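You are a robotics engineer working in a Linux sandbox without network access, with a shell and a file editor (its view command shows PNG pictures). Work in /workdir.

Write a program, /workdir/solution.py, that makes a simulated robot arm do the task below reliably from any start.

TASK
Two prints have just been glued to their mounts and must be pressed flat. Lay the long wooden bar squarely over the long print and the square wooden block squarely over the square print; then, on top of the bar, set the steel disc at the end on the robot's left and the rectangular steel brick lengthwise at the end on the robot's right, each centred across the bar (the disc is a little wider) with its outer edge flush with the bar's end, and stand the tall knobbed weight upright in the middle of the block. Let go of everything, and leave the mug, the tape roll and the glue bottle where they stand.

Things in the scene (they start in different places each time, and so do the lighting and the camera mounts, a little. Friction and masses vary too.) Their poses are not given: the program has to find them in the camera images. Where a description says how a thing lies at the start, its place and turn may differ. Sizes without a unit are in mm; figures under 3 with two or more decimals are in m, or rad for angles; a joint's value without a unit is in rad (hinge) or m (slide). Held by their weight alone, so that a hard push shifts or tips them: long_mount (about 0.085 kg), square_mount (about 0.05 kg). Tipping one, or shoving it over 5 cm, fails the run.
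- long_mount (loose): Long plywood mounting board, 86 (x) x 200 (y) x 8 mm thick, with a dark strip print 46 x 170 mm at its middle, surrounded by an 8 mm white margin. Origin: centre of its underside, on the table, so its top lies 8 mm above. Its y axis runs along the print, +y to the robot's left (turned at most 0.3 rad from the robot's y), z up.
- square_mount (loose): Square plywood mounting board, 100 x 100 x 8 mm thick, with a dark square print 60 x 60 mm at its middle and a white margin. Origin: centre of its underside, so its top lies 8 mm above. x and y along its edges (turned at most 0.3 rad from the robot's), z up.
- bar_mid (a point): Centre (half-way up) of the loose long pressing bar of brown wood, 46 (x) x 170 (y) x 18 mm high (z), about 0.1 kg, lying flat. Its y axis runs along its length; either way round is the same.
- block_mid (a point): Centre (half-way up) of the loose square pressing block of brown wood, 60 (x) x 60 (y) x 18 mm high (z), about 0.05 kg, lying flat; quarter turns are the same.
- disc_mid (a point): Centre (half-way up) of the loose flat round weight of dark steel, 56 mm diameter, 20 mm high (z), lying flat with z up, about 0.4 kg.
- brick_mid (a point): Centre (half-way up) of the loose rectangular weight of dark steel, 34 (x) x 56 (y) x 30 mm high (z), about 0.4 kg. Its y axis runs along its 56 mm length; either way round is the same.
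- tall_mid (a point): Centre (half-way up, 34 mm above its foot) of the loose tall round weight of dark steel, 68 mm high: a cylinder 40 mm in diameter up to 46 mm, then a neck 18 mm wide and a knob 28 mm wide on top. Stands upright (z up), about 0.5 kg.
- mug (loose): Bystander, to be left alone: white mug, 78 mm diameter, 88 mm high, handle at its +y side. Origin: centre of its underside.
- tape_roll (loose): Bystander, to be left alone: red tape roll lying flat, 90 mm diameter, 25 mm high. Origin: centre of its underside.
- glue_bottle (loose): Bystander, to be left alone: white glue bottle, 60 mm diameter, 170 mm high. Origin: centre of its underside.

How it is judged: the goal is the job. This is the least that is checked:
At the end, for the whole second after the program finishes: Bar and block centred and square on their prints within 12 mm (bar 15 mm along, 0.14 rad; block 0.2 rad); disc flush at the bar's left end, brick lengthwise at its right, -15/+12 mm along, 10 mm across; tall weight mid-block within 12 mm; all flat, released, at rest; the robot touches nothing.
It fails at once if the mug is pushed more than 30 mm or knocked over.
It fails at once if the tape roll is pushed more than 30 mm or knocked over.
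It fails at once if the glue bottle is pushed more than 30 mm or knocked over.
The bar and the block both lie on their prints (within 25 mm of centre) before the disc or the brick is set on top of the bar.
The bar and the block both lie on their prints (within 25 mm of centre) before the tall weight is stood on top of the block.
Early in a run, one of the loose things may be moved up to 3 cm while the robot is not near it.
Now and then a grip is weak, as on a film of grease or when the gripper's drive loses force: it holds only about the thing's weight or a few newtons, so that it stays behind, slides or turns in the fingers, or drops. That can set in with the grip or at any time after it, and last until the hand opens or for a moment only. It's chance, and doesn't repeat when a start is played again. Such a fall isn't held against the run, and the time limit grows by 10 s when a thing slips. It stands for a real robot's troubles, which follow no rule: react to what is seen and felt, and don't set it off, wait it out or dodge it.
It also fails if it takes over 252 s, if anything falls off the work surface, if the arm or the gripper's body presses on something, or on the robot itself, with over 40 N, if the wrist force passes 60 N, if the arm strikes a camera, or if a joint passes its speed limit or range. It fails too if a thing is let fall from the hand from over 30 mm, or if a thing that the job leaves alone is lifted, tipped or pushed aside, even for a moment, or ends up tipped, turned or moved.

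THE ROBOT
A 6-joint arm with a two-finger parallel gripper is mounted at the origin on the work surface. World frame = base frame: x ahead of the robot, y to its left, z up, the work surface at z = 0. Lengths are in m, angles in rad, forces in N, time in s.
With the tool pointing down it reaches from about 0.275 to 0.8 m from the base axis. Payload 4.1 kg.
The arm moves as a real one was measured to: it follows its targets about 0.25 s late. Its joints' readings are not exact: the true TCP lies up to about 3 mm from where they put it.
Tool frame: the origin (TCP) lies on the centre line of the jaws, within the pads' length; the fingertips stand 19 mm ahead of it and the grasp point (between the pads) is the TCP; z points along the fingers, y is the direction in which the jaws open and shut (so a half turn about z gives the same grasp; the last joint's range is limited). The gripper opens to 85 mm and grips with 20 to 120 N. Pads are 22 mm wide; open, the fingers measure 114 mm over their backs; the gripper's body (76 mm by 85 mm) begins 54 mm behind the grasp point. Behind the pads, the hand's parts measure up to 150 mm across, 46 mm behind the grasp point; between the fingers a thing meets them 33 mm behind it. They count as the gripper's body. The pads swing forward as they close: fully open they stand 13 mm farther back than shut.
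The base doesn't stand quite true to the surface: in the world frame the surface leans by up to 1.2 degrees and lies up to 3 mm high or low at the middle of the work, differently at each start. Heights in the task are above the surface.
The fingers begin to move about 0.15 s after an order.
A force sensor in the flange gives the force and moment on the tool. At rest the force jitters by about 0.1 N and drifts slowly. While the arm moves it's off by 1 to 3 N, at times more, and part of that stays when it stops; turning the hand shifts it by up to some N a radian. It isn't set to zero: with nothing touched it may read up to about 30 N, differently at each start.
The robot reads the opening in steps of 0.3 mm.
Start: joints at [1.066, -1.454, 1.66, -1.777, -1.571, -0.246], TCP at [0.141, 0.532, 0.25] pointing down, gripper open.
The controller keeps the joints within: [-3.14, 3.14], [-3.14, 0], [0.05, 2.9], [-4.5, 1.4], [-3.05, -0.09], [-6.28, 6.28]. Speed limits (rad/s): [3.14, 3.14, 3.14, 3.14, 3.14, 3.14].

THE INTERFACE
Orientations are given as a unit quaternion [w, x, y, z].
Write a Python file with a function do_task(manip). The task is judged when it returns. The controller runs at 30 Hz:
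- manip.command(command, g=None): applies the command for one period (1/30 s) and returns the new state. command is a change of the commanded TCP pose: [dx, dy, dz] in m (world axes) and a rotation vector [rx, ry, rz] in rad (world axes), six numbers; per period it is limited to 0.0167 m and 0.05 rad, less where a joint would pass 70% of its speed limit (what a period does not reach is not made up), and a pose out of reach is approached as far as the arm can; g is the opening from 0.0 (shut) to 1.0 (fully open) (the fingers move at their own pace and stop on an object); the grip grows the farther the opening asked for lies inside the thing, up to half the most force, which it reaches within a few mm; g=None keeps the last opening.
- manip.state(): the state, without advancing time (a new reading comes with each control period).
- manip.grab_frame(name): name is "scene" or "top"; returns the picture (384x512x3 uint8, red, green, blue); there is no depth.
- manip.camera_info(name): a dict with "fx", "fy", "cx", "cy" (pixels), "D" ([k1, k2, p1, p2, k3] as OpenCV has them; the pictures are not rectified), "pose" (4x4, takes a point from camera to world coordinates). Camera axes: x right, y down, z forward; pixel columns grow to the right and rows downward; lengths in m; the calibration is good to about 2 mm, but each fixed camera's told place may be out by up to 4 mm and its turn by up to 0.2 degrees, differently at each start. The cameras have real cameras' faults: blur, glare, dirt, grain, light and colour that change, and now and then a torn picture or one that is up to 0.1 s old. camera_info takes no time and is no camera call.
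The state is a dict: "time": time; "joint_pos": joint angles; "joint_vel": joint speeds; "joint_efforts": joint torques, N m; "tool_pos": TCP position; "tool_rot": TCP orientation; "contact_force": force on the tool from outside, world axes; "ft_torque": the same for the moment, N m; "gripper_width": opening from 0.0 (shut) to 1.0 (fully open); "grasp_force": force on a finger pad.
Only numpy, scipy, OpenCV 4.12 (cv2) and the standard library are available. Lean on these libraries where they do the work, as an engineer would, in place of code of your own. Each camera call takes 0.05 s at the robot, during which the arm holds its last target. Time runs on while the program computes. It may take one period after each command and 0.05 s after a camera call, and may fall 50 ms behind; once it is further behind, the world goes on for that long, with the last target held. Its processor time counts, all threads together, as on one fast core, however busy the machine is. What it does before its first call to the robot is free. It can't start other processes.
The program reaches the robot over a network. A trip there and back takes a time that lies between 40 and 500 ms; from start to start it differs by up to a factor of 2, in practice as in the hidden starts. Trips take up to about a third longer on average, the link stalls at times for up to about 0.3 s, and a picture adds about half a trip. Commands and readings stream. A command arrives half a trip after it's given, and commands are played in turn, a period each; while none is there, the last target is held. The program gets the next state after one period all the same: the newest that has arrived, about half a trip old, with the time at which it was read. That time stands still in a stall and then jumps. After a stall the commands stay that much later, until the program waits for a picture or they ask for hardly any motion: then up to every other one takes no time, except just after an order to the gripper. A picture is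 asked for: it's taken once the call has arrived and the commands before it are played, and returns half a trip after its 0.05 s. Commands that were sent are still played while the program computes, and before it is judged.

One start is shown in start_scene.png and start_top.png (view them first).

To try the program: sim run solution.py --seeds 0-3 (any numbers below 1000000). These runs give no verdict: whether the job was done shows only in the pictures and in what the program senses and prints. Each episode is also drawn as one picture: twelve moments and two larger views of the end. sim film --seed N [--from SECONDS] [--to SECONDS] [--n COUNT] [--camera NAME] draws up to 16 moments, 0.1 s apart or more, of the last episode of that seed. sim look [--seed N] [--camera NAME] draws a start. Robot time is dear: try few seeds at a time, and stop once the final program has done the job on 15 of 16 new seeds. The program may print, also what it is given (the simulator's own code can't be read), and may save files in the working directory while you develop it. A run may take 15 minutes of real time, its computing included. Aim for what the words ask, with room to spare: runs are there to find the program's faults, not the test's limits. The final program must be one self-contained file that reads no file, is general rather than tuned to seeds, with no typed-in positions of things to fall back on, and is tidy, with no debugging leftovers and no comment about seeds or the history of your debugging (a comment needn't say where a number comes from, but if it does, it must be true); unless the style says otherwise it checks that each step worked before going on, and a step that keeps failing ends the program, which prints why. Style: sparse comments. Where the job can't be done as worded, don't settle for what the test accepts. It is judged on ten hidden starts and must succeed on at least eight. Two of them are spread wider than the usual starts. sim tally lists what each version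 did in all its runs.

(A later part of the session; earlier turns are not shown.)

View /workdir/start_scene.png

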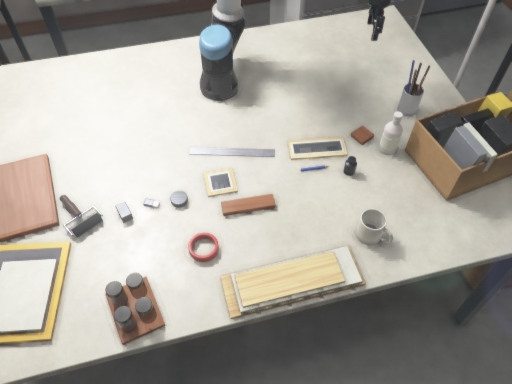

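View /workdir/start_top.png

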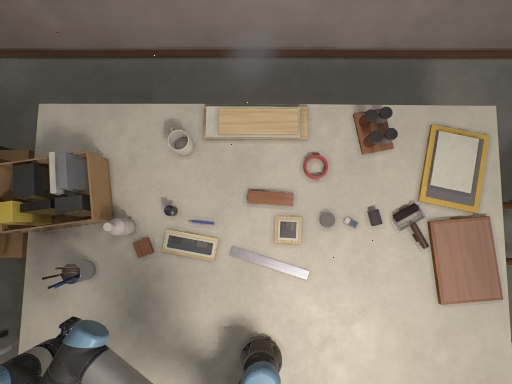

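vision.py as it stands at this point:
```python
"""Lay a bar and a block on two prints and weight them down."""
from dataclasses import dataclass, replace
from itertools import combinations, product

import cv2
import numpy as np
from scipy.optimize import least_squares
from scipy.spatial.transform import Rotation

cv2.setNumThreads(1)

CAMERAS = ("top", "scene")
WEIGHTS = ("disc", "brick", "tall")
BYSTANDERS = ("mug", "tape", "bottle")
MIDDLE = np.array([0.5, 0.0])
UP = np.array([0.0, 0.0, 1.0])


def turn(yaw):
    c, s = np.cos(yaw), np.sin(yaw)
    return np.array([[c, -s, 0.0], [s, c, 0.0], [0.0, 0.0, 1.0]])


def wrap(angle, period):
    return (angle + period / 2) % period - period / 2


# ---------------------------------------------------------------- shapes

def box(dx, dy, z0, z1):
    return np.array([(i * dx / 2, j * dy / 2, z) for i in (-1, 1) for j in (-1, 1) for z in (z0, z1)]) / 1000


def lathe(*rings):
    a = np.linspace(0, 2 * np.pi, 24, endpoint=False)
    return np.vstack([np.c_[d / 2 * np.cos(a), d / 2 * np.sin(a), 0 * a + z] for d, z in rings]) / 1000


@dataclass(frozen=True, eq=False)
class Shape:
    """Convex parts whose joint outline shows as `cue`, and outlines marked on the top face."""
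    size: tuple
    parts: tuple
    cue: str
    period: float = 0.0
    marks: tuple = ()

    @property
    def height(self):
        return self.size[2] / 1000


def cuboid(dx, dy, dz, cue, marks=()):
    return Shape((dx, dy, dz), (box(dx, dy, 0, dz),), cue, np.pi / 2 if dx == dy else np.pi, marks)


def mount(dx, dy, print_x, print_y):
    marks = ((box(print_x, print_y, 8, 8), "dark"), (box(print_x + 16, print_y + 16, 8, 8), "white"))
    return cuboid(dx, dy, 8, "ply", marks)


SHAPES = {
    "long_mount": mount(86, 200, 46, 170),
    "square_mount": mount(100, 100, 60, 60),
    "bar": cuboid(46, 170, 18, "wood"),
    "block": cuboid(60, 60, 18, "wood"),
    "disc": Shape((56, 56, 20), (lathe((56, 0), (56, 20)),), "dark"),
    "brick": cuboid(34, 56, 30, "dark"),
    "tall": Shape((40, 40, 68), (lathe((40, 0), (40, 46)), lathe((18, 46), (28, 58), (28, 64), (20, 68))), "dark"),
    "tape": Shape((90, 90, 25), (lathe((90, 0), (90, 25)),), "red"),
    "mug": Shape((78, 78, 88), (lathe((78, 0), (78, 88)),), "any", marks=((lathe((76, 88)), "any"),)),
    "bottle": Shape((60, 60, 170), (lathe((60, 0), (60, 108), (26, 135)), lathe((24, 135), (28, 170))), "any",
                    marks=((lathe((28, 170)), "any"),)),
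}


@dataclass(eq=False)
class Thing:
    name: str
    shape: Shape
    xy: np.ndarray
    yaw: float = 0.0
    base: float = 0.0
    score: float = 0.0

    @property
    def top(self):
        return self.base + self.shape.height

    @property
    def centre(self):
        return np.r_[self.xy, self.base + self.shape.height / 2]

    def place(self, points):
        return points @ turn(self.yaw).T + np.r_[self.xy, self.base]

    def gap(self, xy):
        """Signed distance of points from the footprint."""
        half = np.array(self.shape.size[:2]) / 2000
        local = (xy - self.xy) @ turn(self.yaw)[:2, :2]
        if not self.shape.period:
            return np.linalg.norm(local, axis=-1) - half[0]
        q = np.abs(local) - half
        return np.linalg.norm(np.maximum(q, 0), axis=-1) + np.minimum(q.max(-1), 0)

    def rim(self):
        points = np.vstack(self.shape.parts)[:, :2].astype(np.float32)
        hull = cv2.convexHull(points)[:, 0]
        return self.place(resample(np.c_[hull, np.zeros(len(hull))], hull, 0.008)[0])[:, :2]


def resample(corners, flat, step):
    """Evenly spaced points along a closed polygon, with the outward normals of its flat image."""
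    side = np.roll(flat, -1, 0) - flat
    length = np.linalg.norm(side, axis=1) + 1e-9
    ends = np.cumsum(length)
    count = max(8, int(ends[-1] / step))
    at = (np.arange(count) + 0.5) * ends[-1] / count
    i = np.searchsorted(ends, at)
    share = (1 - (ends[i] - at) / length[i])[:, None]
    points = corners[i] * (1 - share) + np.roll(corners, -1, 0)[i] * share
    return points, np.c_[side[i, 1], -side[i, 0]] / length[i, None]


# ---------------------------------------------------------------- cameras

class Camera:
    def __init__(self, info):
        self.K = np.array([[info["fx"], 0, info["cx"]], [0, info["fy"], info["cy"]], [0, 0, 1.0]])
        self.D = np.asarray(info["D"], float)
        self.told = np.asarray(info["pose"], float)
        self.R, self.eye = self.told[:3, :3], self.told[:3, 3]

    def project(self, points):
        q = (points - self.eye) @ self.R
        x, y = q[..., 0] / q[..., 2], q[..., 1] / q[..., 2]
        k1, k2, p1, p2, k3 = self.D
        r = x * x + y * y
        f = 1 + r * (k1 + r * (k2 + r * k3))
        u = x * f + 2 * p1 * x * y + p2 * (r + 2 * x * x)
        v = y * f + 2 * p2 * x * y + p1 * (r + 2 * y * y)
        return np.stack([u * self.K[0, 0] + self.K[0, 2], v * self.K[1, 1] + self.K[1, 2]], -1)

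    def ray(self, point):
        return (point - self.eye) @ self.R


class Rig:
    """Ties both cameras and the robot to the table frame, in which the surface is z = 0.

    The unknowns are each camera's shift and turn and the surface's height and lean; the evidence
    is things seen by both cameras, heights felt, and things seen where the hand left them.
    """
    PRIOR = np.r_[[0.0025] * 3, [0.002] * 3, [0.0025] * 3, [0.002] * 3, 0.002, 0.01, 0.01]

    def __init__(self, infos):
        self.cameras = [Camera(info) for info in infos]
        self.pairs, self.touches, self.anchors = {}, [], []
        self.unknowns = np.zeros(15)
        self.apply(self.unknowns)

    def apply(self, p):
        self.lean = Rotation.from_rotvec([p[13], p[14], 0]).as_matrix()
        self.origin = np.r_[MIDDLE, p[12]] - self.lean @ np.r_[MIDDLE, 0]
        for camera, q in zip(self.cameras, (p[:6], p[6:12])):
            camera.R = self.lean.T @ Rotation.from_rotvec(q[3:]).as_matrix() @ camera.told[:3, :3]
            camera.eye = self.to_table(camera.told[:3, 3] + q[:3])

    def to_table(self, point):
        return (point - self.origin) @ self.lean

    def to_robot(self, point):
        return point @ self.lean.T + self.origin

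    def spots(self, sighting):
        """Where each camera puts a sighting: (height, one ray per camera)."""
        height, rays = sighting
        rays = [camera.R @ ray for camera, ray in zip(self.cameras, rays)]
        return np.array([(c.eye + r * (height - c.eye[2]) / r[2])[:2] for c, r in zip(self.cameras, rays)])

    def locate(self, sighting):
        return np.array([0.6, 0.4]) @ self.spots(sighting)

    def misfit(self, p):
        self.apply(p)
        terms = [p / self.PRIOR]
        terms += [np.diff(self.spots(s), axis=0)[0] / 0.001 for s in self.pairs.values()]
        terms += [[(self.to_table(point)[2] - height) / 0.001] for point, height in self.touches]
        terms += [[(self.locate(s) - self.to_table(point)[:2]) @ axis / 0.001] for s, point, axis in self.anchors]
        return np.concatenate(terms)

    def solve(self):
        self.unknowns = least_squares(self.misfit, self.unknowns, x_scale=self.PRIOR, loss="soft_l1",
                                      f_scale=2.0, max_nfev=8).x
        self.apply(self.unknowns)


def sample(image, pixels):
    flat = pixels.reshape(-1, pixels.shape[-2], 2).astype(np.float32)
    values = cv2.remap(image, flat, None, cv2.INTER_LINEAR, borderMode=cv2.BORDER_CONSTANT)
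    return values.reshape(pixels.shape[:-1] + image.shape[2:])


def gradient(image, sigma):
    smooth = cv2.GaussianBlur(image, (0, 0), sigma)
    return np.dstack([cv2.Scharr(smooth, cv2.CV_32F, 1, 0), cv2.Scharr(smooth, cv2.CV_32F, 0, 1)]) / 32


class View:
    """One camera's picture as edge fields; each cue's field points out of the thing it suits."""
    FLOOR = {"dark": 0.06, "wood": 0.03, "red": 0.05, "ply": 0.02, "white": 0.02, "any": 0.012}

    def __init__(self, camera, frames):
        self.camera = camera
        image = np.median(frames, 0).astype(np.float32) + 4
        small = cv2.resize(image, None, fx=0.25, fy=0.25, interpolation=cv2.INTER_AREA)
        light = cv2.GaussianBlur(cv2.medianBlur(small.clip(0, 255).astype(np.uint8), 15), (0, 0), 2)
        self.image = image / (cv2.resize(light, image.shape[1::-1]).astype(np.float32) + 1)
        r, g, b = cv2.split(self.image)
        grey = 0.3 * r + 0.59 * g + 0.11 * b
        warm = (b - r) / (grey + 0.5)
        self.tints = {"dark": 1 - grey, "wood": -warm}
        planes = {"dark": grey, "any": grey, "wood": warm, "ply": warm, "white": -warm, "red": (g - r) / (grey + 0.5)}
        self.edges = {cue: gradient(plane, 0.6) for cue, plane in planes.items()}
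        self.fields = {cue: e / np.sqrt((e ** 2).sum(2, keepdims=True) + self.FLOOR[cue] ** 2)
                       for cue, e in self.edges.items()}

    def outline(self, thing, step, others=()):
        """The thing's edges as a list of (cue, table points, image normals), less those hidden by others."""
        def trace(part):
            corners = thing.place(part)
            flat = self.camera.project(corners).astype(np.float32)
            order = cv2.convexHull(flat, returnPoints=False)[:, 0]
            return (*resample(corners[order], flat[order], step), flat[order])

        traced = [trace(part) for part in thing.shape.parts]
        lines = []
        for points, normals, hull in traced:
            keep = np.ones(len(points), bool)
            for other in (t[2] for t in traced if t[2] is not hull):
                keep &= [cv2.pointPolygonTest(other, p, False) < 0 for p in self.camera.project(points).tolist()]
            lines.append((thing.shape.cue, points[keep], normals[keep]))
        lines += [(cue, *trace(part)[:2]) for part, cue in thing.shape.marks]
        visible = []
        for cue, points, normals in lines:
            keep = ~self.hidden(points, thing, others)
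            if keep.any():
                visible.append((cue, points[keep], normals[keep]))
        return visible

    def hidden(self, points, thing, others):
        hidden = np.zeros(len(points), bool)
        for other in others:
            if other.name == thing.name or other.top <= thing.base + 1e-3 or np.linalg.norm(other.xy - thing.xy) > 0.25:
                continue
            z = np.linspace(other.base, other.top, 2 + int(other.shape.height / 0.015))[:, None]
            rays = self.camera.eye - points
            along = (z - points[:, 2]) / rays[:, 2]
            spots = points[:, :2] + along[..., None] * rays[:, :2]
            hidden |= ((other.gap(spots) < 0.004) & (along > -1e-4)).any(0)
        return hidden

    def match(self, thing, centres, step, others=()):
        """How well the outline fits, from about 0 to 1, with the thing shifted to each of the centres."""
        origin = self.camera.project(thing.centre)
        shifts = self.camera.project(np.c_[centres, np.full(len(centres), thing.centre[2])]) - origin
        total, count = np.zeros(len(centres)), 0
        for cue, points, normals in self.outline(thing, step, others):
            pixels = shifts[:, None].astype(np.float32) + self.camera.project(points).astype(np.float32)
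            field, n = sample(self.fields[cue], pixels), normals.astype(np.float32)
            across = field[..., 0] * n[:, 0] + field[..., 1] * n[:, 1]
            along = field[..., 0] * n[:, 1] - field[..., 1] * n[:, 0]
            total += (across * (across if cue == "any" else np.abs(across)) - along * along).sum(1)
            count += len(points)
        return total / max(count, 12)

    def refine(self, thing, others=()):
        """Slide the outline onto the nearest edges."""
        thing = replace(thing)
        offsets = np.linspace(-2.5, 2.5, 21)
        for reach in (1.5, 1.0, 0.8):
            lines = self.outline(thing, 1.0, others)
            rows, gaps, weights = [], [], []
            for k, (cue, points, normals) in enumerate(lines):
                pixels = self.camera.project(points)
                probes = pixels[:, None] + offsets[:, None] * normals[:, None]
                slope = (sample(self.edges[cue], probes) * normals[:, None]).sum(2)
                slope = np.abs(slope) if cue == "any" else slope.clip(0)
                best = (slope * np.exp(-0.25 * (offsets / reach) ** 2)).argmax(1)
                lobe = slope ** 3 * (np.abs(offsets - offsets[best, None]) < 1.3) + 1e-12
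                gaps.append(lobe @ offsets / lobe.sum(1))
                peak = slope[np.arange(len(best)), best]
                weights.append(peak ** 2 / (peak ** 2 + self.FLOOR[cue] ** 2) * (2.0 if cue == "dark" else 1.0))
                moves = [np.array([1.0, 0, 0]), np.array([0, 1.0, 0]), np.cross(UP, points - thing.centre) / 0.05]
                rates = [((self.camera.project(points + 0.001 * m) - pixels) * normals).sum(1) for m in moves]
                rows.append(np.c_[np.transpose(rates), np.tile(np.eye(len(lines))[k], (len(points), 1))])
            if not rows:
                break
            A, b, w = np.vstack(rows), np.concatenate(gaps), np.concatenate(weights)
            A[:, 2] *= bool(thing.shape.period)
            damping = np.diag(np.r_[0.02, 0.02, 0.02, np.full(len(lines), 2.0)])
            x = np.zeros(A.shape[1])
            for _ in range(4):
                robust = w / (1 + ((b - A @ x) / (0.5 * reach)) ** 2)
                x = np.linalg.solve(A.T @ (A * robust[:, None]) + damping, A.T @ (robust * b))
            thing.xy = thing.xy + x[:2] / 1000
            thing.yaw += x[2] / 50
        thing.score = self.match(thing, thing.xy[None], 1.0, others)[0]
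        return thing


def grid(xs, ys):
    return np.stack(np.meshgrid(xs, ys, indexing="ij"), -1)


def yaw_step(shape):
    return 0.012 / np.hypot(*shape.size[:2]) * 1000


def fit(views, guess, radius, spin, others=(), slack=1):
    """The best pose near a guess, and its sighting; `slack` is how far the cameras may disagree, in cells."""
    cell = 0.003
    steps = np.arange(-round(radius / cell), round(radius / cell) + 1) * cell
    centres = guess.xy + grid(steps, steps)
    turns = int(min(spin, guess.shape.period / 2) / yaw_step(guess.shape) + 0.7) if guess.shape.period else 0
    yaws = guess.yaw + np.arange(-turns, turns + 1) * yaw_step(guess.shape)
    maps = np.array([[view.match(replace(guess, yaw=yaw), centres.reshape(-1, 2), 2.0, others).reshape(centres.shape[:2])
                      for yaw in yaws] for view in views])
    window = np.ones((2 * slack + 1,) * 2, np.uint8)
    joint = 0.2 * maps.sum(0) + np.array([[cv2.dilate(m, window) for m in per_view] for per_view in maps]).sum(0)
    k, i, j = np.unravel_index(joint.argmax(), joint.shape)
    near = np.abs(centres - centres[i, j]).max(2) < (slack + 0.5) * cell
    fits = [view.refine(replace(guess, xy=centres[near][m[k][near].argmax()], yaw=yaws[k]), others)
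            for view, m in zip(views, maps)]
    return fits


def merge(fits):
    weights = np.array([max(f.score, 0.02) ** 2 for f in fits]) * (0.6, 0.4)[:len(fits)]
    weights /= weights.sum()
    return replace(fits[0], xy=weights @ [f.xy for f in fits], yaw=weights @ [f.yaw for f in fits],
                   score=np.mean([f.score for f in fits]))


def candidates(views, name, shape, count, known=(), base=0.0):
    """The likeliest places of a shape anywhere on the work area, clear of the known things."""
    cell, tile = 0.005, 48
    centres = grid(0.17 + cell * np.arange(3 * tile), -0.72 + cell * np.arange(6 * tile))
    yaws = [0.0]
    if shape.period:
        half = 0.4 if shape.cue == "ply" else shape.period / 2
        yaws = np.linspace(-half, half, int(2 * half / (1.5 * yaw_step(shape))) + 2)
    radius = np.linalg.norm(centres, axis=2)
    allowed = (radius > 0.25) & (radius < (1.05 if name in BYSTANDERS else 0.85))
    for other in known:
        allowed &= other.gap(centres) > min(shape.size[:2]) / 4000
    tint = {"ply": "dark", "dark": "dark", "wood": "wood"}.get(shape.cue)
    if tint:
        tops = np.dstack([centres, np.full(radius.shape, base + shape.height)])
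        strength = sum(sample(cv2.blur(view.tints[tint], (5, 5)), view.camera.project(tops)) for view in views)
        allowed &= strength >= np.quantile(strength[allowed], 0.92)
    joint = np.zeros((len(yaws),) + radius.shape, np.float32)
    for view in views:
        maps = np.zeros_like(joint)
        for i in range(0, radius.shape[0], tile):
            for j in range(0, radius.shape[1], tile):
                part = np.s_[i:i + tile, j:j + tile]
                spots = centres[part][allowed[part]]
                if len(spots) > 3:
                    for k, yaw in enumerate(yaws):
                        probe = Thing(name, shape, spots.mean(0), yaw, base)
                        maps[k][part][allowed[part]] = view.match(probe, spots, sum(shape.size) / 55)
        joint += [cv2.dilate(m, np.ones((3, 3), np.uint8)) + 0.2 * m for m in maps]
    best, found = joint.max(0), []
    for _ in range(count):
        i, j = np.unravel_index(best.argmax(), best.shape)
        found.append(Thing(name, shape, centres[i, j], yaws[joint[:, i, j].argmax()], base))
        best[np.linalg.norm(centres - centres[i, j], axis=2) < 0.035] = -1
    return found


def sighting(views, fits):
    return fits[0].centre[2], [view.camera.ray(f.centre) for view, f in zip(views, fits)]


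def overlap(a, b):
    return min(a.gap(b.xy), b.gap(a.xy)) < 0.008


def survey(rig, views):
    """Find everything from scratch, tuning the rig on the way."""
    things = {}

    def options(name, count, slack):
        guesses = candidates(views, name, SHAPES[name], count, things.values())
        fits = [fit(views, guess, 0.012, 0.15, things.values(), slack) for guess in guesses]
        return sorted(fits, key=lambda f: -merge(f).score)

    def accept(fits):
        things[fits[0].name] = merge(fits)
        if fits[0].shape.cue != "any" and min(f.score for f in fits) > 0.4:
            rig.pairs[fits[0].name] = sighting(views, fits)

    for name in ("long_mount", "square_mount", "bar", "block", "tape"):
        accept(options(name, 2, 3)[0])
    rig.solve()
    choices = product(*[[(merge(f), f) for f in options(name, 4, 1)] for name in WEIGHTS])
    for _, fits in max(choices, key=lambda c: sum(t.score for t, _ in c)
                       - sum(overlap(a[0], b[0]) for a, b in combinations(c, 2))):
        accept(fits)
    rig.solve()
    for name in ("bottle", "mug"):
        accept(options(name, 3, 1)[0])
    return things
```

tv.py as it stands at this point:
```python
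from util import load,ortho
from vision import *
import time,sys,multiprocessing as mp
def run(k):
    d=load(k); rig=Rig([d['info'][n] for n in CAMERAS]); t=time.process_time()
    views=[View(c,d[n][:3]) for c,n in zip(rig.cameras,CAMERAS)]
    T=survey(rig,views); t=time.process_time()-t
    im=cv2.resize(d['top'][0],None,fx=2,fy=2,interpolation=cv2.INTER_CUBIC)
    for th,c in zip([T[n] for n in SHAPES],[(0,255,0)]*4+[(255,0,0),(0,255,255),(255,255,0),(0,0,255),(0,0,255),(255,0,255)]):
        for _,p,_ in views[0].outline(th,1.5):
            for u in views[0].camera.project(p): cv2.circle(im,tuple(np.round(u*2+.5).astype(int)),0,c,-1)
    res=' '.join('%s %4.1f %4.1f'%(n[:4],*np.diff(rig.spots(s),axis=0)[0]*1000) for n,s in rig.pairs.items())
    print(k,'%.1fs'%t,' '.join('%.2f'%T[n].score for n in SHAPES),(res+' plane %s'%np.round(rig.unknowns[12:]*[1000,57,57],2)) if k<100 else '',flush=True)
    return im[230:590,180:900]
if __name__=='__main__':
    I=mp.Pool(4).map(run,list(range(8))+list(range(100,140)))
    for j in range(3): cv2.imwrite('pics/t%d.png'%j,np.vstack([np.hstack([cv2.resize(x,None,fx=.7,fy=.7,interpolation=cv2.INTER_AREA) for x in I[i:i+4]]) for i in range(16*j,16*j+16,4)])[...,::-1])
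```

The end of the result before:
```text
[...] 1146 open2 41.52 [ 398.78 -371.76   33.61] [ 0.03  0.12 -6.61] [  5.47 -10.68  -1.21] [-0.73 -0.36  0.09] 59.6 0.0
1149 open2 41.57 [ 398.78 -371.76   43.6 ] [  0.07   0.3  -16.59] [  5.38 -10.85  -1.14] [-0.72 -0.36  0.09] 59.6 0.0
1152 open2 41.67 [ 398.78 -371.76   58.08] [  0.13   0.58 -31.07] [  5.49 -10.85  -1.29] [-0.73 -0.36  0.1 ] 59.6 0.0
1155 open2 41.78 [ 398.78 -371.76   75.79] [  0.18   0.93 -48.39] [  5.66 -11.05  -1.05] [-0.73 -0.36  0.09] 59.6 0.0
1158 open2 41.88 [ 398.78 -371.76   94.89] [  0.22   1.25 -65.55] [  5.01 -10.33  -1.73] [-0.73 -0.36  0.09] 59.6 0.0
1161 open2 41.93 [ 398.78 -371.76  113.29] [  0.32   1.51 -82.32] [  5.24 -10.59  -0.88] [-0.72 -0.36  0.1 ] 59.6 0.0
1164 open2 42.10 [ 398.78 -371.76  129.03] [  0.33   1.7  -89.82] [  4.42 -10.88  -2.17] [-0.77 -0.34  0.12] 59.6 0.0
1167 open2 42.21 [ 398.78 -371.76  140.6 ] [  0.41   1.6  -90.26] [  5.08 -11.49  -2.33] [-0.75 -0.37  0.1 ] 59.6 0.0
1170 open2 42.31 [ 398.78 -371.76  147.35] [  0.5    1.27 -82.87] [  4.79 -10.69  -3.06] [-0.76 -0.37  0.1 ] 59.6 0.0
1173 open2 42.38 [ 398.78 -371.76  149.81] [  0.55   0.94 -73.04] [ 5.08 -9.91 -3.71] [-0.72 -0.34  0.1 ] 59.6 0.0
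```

```bash
cd /workdir; python3 - <<'E'
s=open('vision.py').read()
a=s.index('    choices = product(')
s=s[:a]+'''    for names, count in ((WEIGHTS, 4), (("bottle", "mug", "pot"), 4)):
        choices = product(*[[(merge(f), f) for f in options(name, count, 1)] for name in names])
        for _, fits in max(choices, key=lambda c: sum(t.score for t, _ in c)
                           - sum(overlap(a[0], b[0]) for a, b in combinations(c, 2))):
            accept(fits)
        rig.solve()
    return things


def clutter(views, things):
    """Points (x, y, assumed height) on whatever else lies on the table."""
    spots = grid(np.arange(0.15, 0.9, 0.003), np.arange(-0.7, 0.7, 0.003))
    points = np.dstack([spots, np.full(spots.shape[:2], 0.008)])
    found = np.ones(spots.shape[:2], np.uint8)
    for view, spread in zip(views, (1, 5)):
        image = cv2.GaussianBlur(view.image, (0, 0), 0.8)
        grey = image.mean(2)
        odd = ((grey < 0.6) | (np.ptp(image, axis=2) > 0.22 * grey)).astype(np.uint8)
        if view is views[0]:
            for thing in things.values():
                hull = cv2.convexHull(view.camera.project(thing.place(np.vstack(thing.shape.parts))).round().astype(np.int32))
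                cv2.fillConvexPoly(odd, hull, 0)
                cv2.polylines(odd, [hull], True, 0, 4)
        found &= cv2.dilate(sample(odd, view.camera.project(points)), np.ones((spread, spread), np.uint8))
    _, labels, stats, _ = cv2.connectedComponentsWithStats(found)
    area = stats[labels, cv2.CC_STAT_AREA] * found
    keep = area >= 12
    return np.c_[spots[keep], np.where(area[keep] > 200, 0.05, 0.018)]
'''
s=s.replace('''marks=((lathe((28, 170)), "any"),)),
}
''','''marks=((lathe((28, 170)), "any"),)),
}
SHAPES["pot"] = SHAPES["mug"]
''').replace('BYSTANDERS = ("mug", "tape", "bottle")','BYSTANDERS = ("mug", "tape", "bottle", "pot")')
open('vision.py','w').write(s)
t=open('tv.py').read()
t=t.replace("(255,0,255)])","(255,0,255),(0,0,255)])").replace("    res=","    for p in clutter(views,T): cv2.circle(im,tuple(np.round(views[0].camera.project(np.r_[p[:2],.008])*2+.5).astype(int)),0,(255,128,0) if p[2]>.03 else (255,255,0),-1)\n    res=")
t=t.replace("for n in SHAPES),(res+' plane %s'%np.round(rig.unknowns[12:]*[1000,57,57],2)) if k<100 else ''","for n in SHAPES),[(T[n].xy*1000).astype(int).tolist() for n in('bottle','mug','pot')]")
open('tv.py','w').write(t)
E
OMP_NUM_THREADS=1 python3 tv.py | sort -n | cut -c1-9,49-
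```

View /workdir/pics/t1.png

```text
0 6.4s 0..55 0.65 0.55 [[566, 512], [297, 668], [700, 258]]
1 4.8s 0..59 0.78 0.56 [[530, 503], [296, 662], [699, 195]]
2 5.3s 0..51 0.63 0.61 [[525, 511], [294, 670], [737, 240]]
3 5.7s 0..46 0.72 0.57 [[514, 513], [293, 670], [719, 246]]
4 4.8s 0..56 0.64 0.48 [[477, 468], [746, 220], [293, 665]]
5 4.6s 0..64 0.51 0.61 [[542, 491], [716, 203], [295, 667]]
6 5.8s 0..60 0.67 0.55 [[546, 510], [754, 273], [291, 667]]
7 4.5s 0..60 0.67 0.41 [[377, 592], [878, 332], [290, 669]]
100 4.8s  0.66 0.67 0.53 [[544, 513], [745, 224], [296, 667]]
101 5.7s  0.64 0.65 0.55 [[558, 518], [727, 225], [298, 664]]
102 4.9s  0.67 0.53 0.55 [[413, 624], [732, 279], [294, 666]]
103 4.8s  0.67 0.64 0.63 [[532, 508], [747, 267], [293, 666]]
104 5.4s  0.65 0.55 0.59 [[533, 506], [297, 668], [725, 232]]
105 5.6s  0.56 0.48 0.56 [[499, 488], [291, 668], [730, 230]]
106 5.5s  0.55 0.56 0.45 [[404, 611], [736, 239], [294, 662]]
107 5.5s  0.64 0.66 0.58 [[552, 472], [703, 216], [290, 669]]
108 5.8s  0.54 0.57 0.51 [[540, 485], [296, 663], [733, 226]]
109 6.2s  0.65 0.58 0.61 [[548, 503], [698, 219], [295, 669]]
110 5.7s  0.64 0.60 0.51 [[385, 567], [712, 201], [294, 666]]
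111 6.0s  0.59 0.55 0.49 [[521, 499], [296, 671], [693, 227]]
112 6.2s  0.53 0.68 0.43 [[514, 491], [746, 246], [294, 669]]
113 5.2s  0.58 0.65 0.53 [[540, 529], [291, 671], [743, 246]]
114 5.7s  0.61 0.71 0.53 [[490, 470], [728, 259], [297, 666]]
115 6.3s  0.53 0.59 0.50 [[532, 511], [741, 249], [294, 666]]
116 5.1s  0.64 0.51 0.44 [[415, 614], [780, 308], [298, 668]]
117 5.7s  0.64 0.47 0.62 [[518, 499], [749, 275], [294, 667]]
118 4.7s  0.48 0.58 0.57 [[529, 496], [291, 669], [741, 288]]
119 6.0s  0.66 0.71 0.56 [[539, 511], [774, 314], [295, 665]]
120 5.7s  0.58 0.65 0.52 [[509, 505], [295, 670], [693, 199]]
121 4.9s  0.56 0.61 0.45 [[551, 503], [735, 231], [293, 670]]
122 6.3s  0.57 0.71 0.55 [[541, 515], [711, 248], [293, 668]]
123 6.0s  0.56 0.30 0.55 [[877, -377], [294, 668], [719, 269]]
124 5.1s  0.60 0.56 0.57 [[508, 501], [296, 664], [716, 242]]
125 5.8s  0.57 0.73 0.47 [[568, 528], [724, 239], [291, 667]]
126 5.9s  0.60 0.68 0.58 [[632, 524], [855, 317], [292, 669]]
127 5.2s  0.61 0.59 0.57 [[511, 508], [710, 239], [293, 666]]
128 4.1s  0.63 0.67 0.57 [[491, 471], [295, 670], [753, 237]]
129 4.8s  0.62 0.62 0.56 [[563, 521], [711, 247], [295, 667]]
130 5.9s  0.56 0.73 0.50 [[523, 515], [732, 208], [291, 669]]
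131 4.9s  0.59 0.72 0.57 [[519, 495], [293, 665], [732, 242]]
132 6.0s  0.58 0.73 0.45 [[532, 520], [296, 667], [722, 206]]
133 6.1s  0.52 0.74 0.47 [[562, 508], [714, 271], [289, 667]]
134 5.1s  0.64 0.51 0.62 [[499, 500], [709, 249], [296, 670]]
135 4.9s  0.56 0.62 0.52 [[508, 468], [293, 668], [706, 277]]
136 5.7s  0.55 0.67 0.60 [[511, 506], [294, 667], [743, 243]]
137 4.8s  0.56 0.57 0.53 [[506, 484], [714, 266], [292, 668]]
138 5.2s  0.58 0.73 0.48 [[582, 500], [295, 667], [736, 192]]
139 5.4s  0.63 0.72 0.52 [[531, 521], [736, 258], [292, 672]]
```

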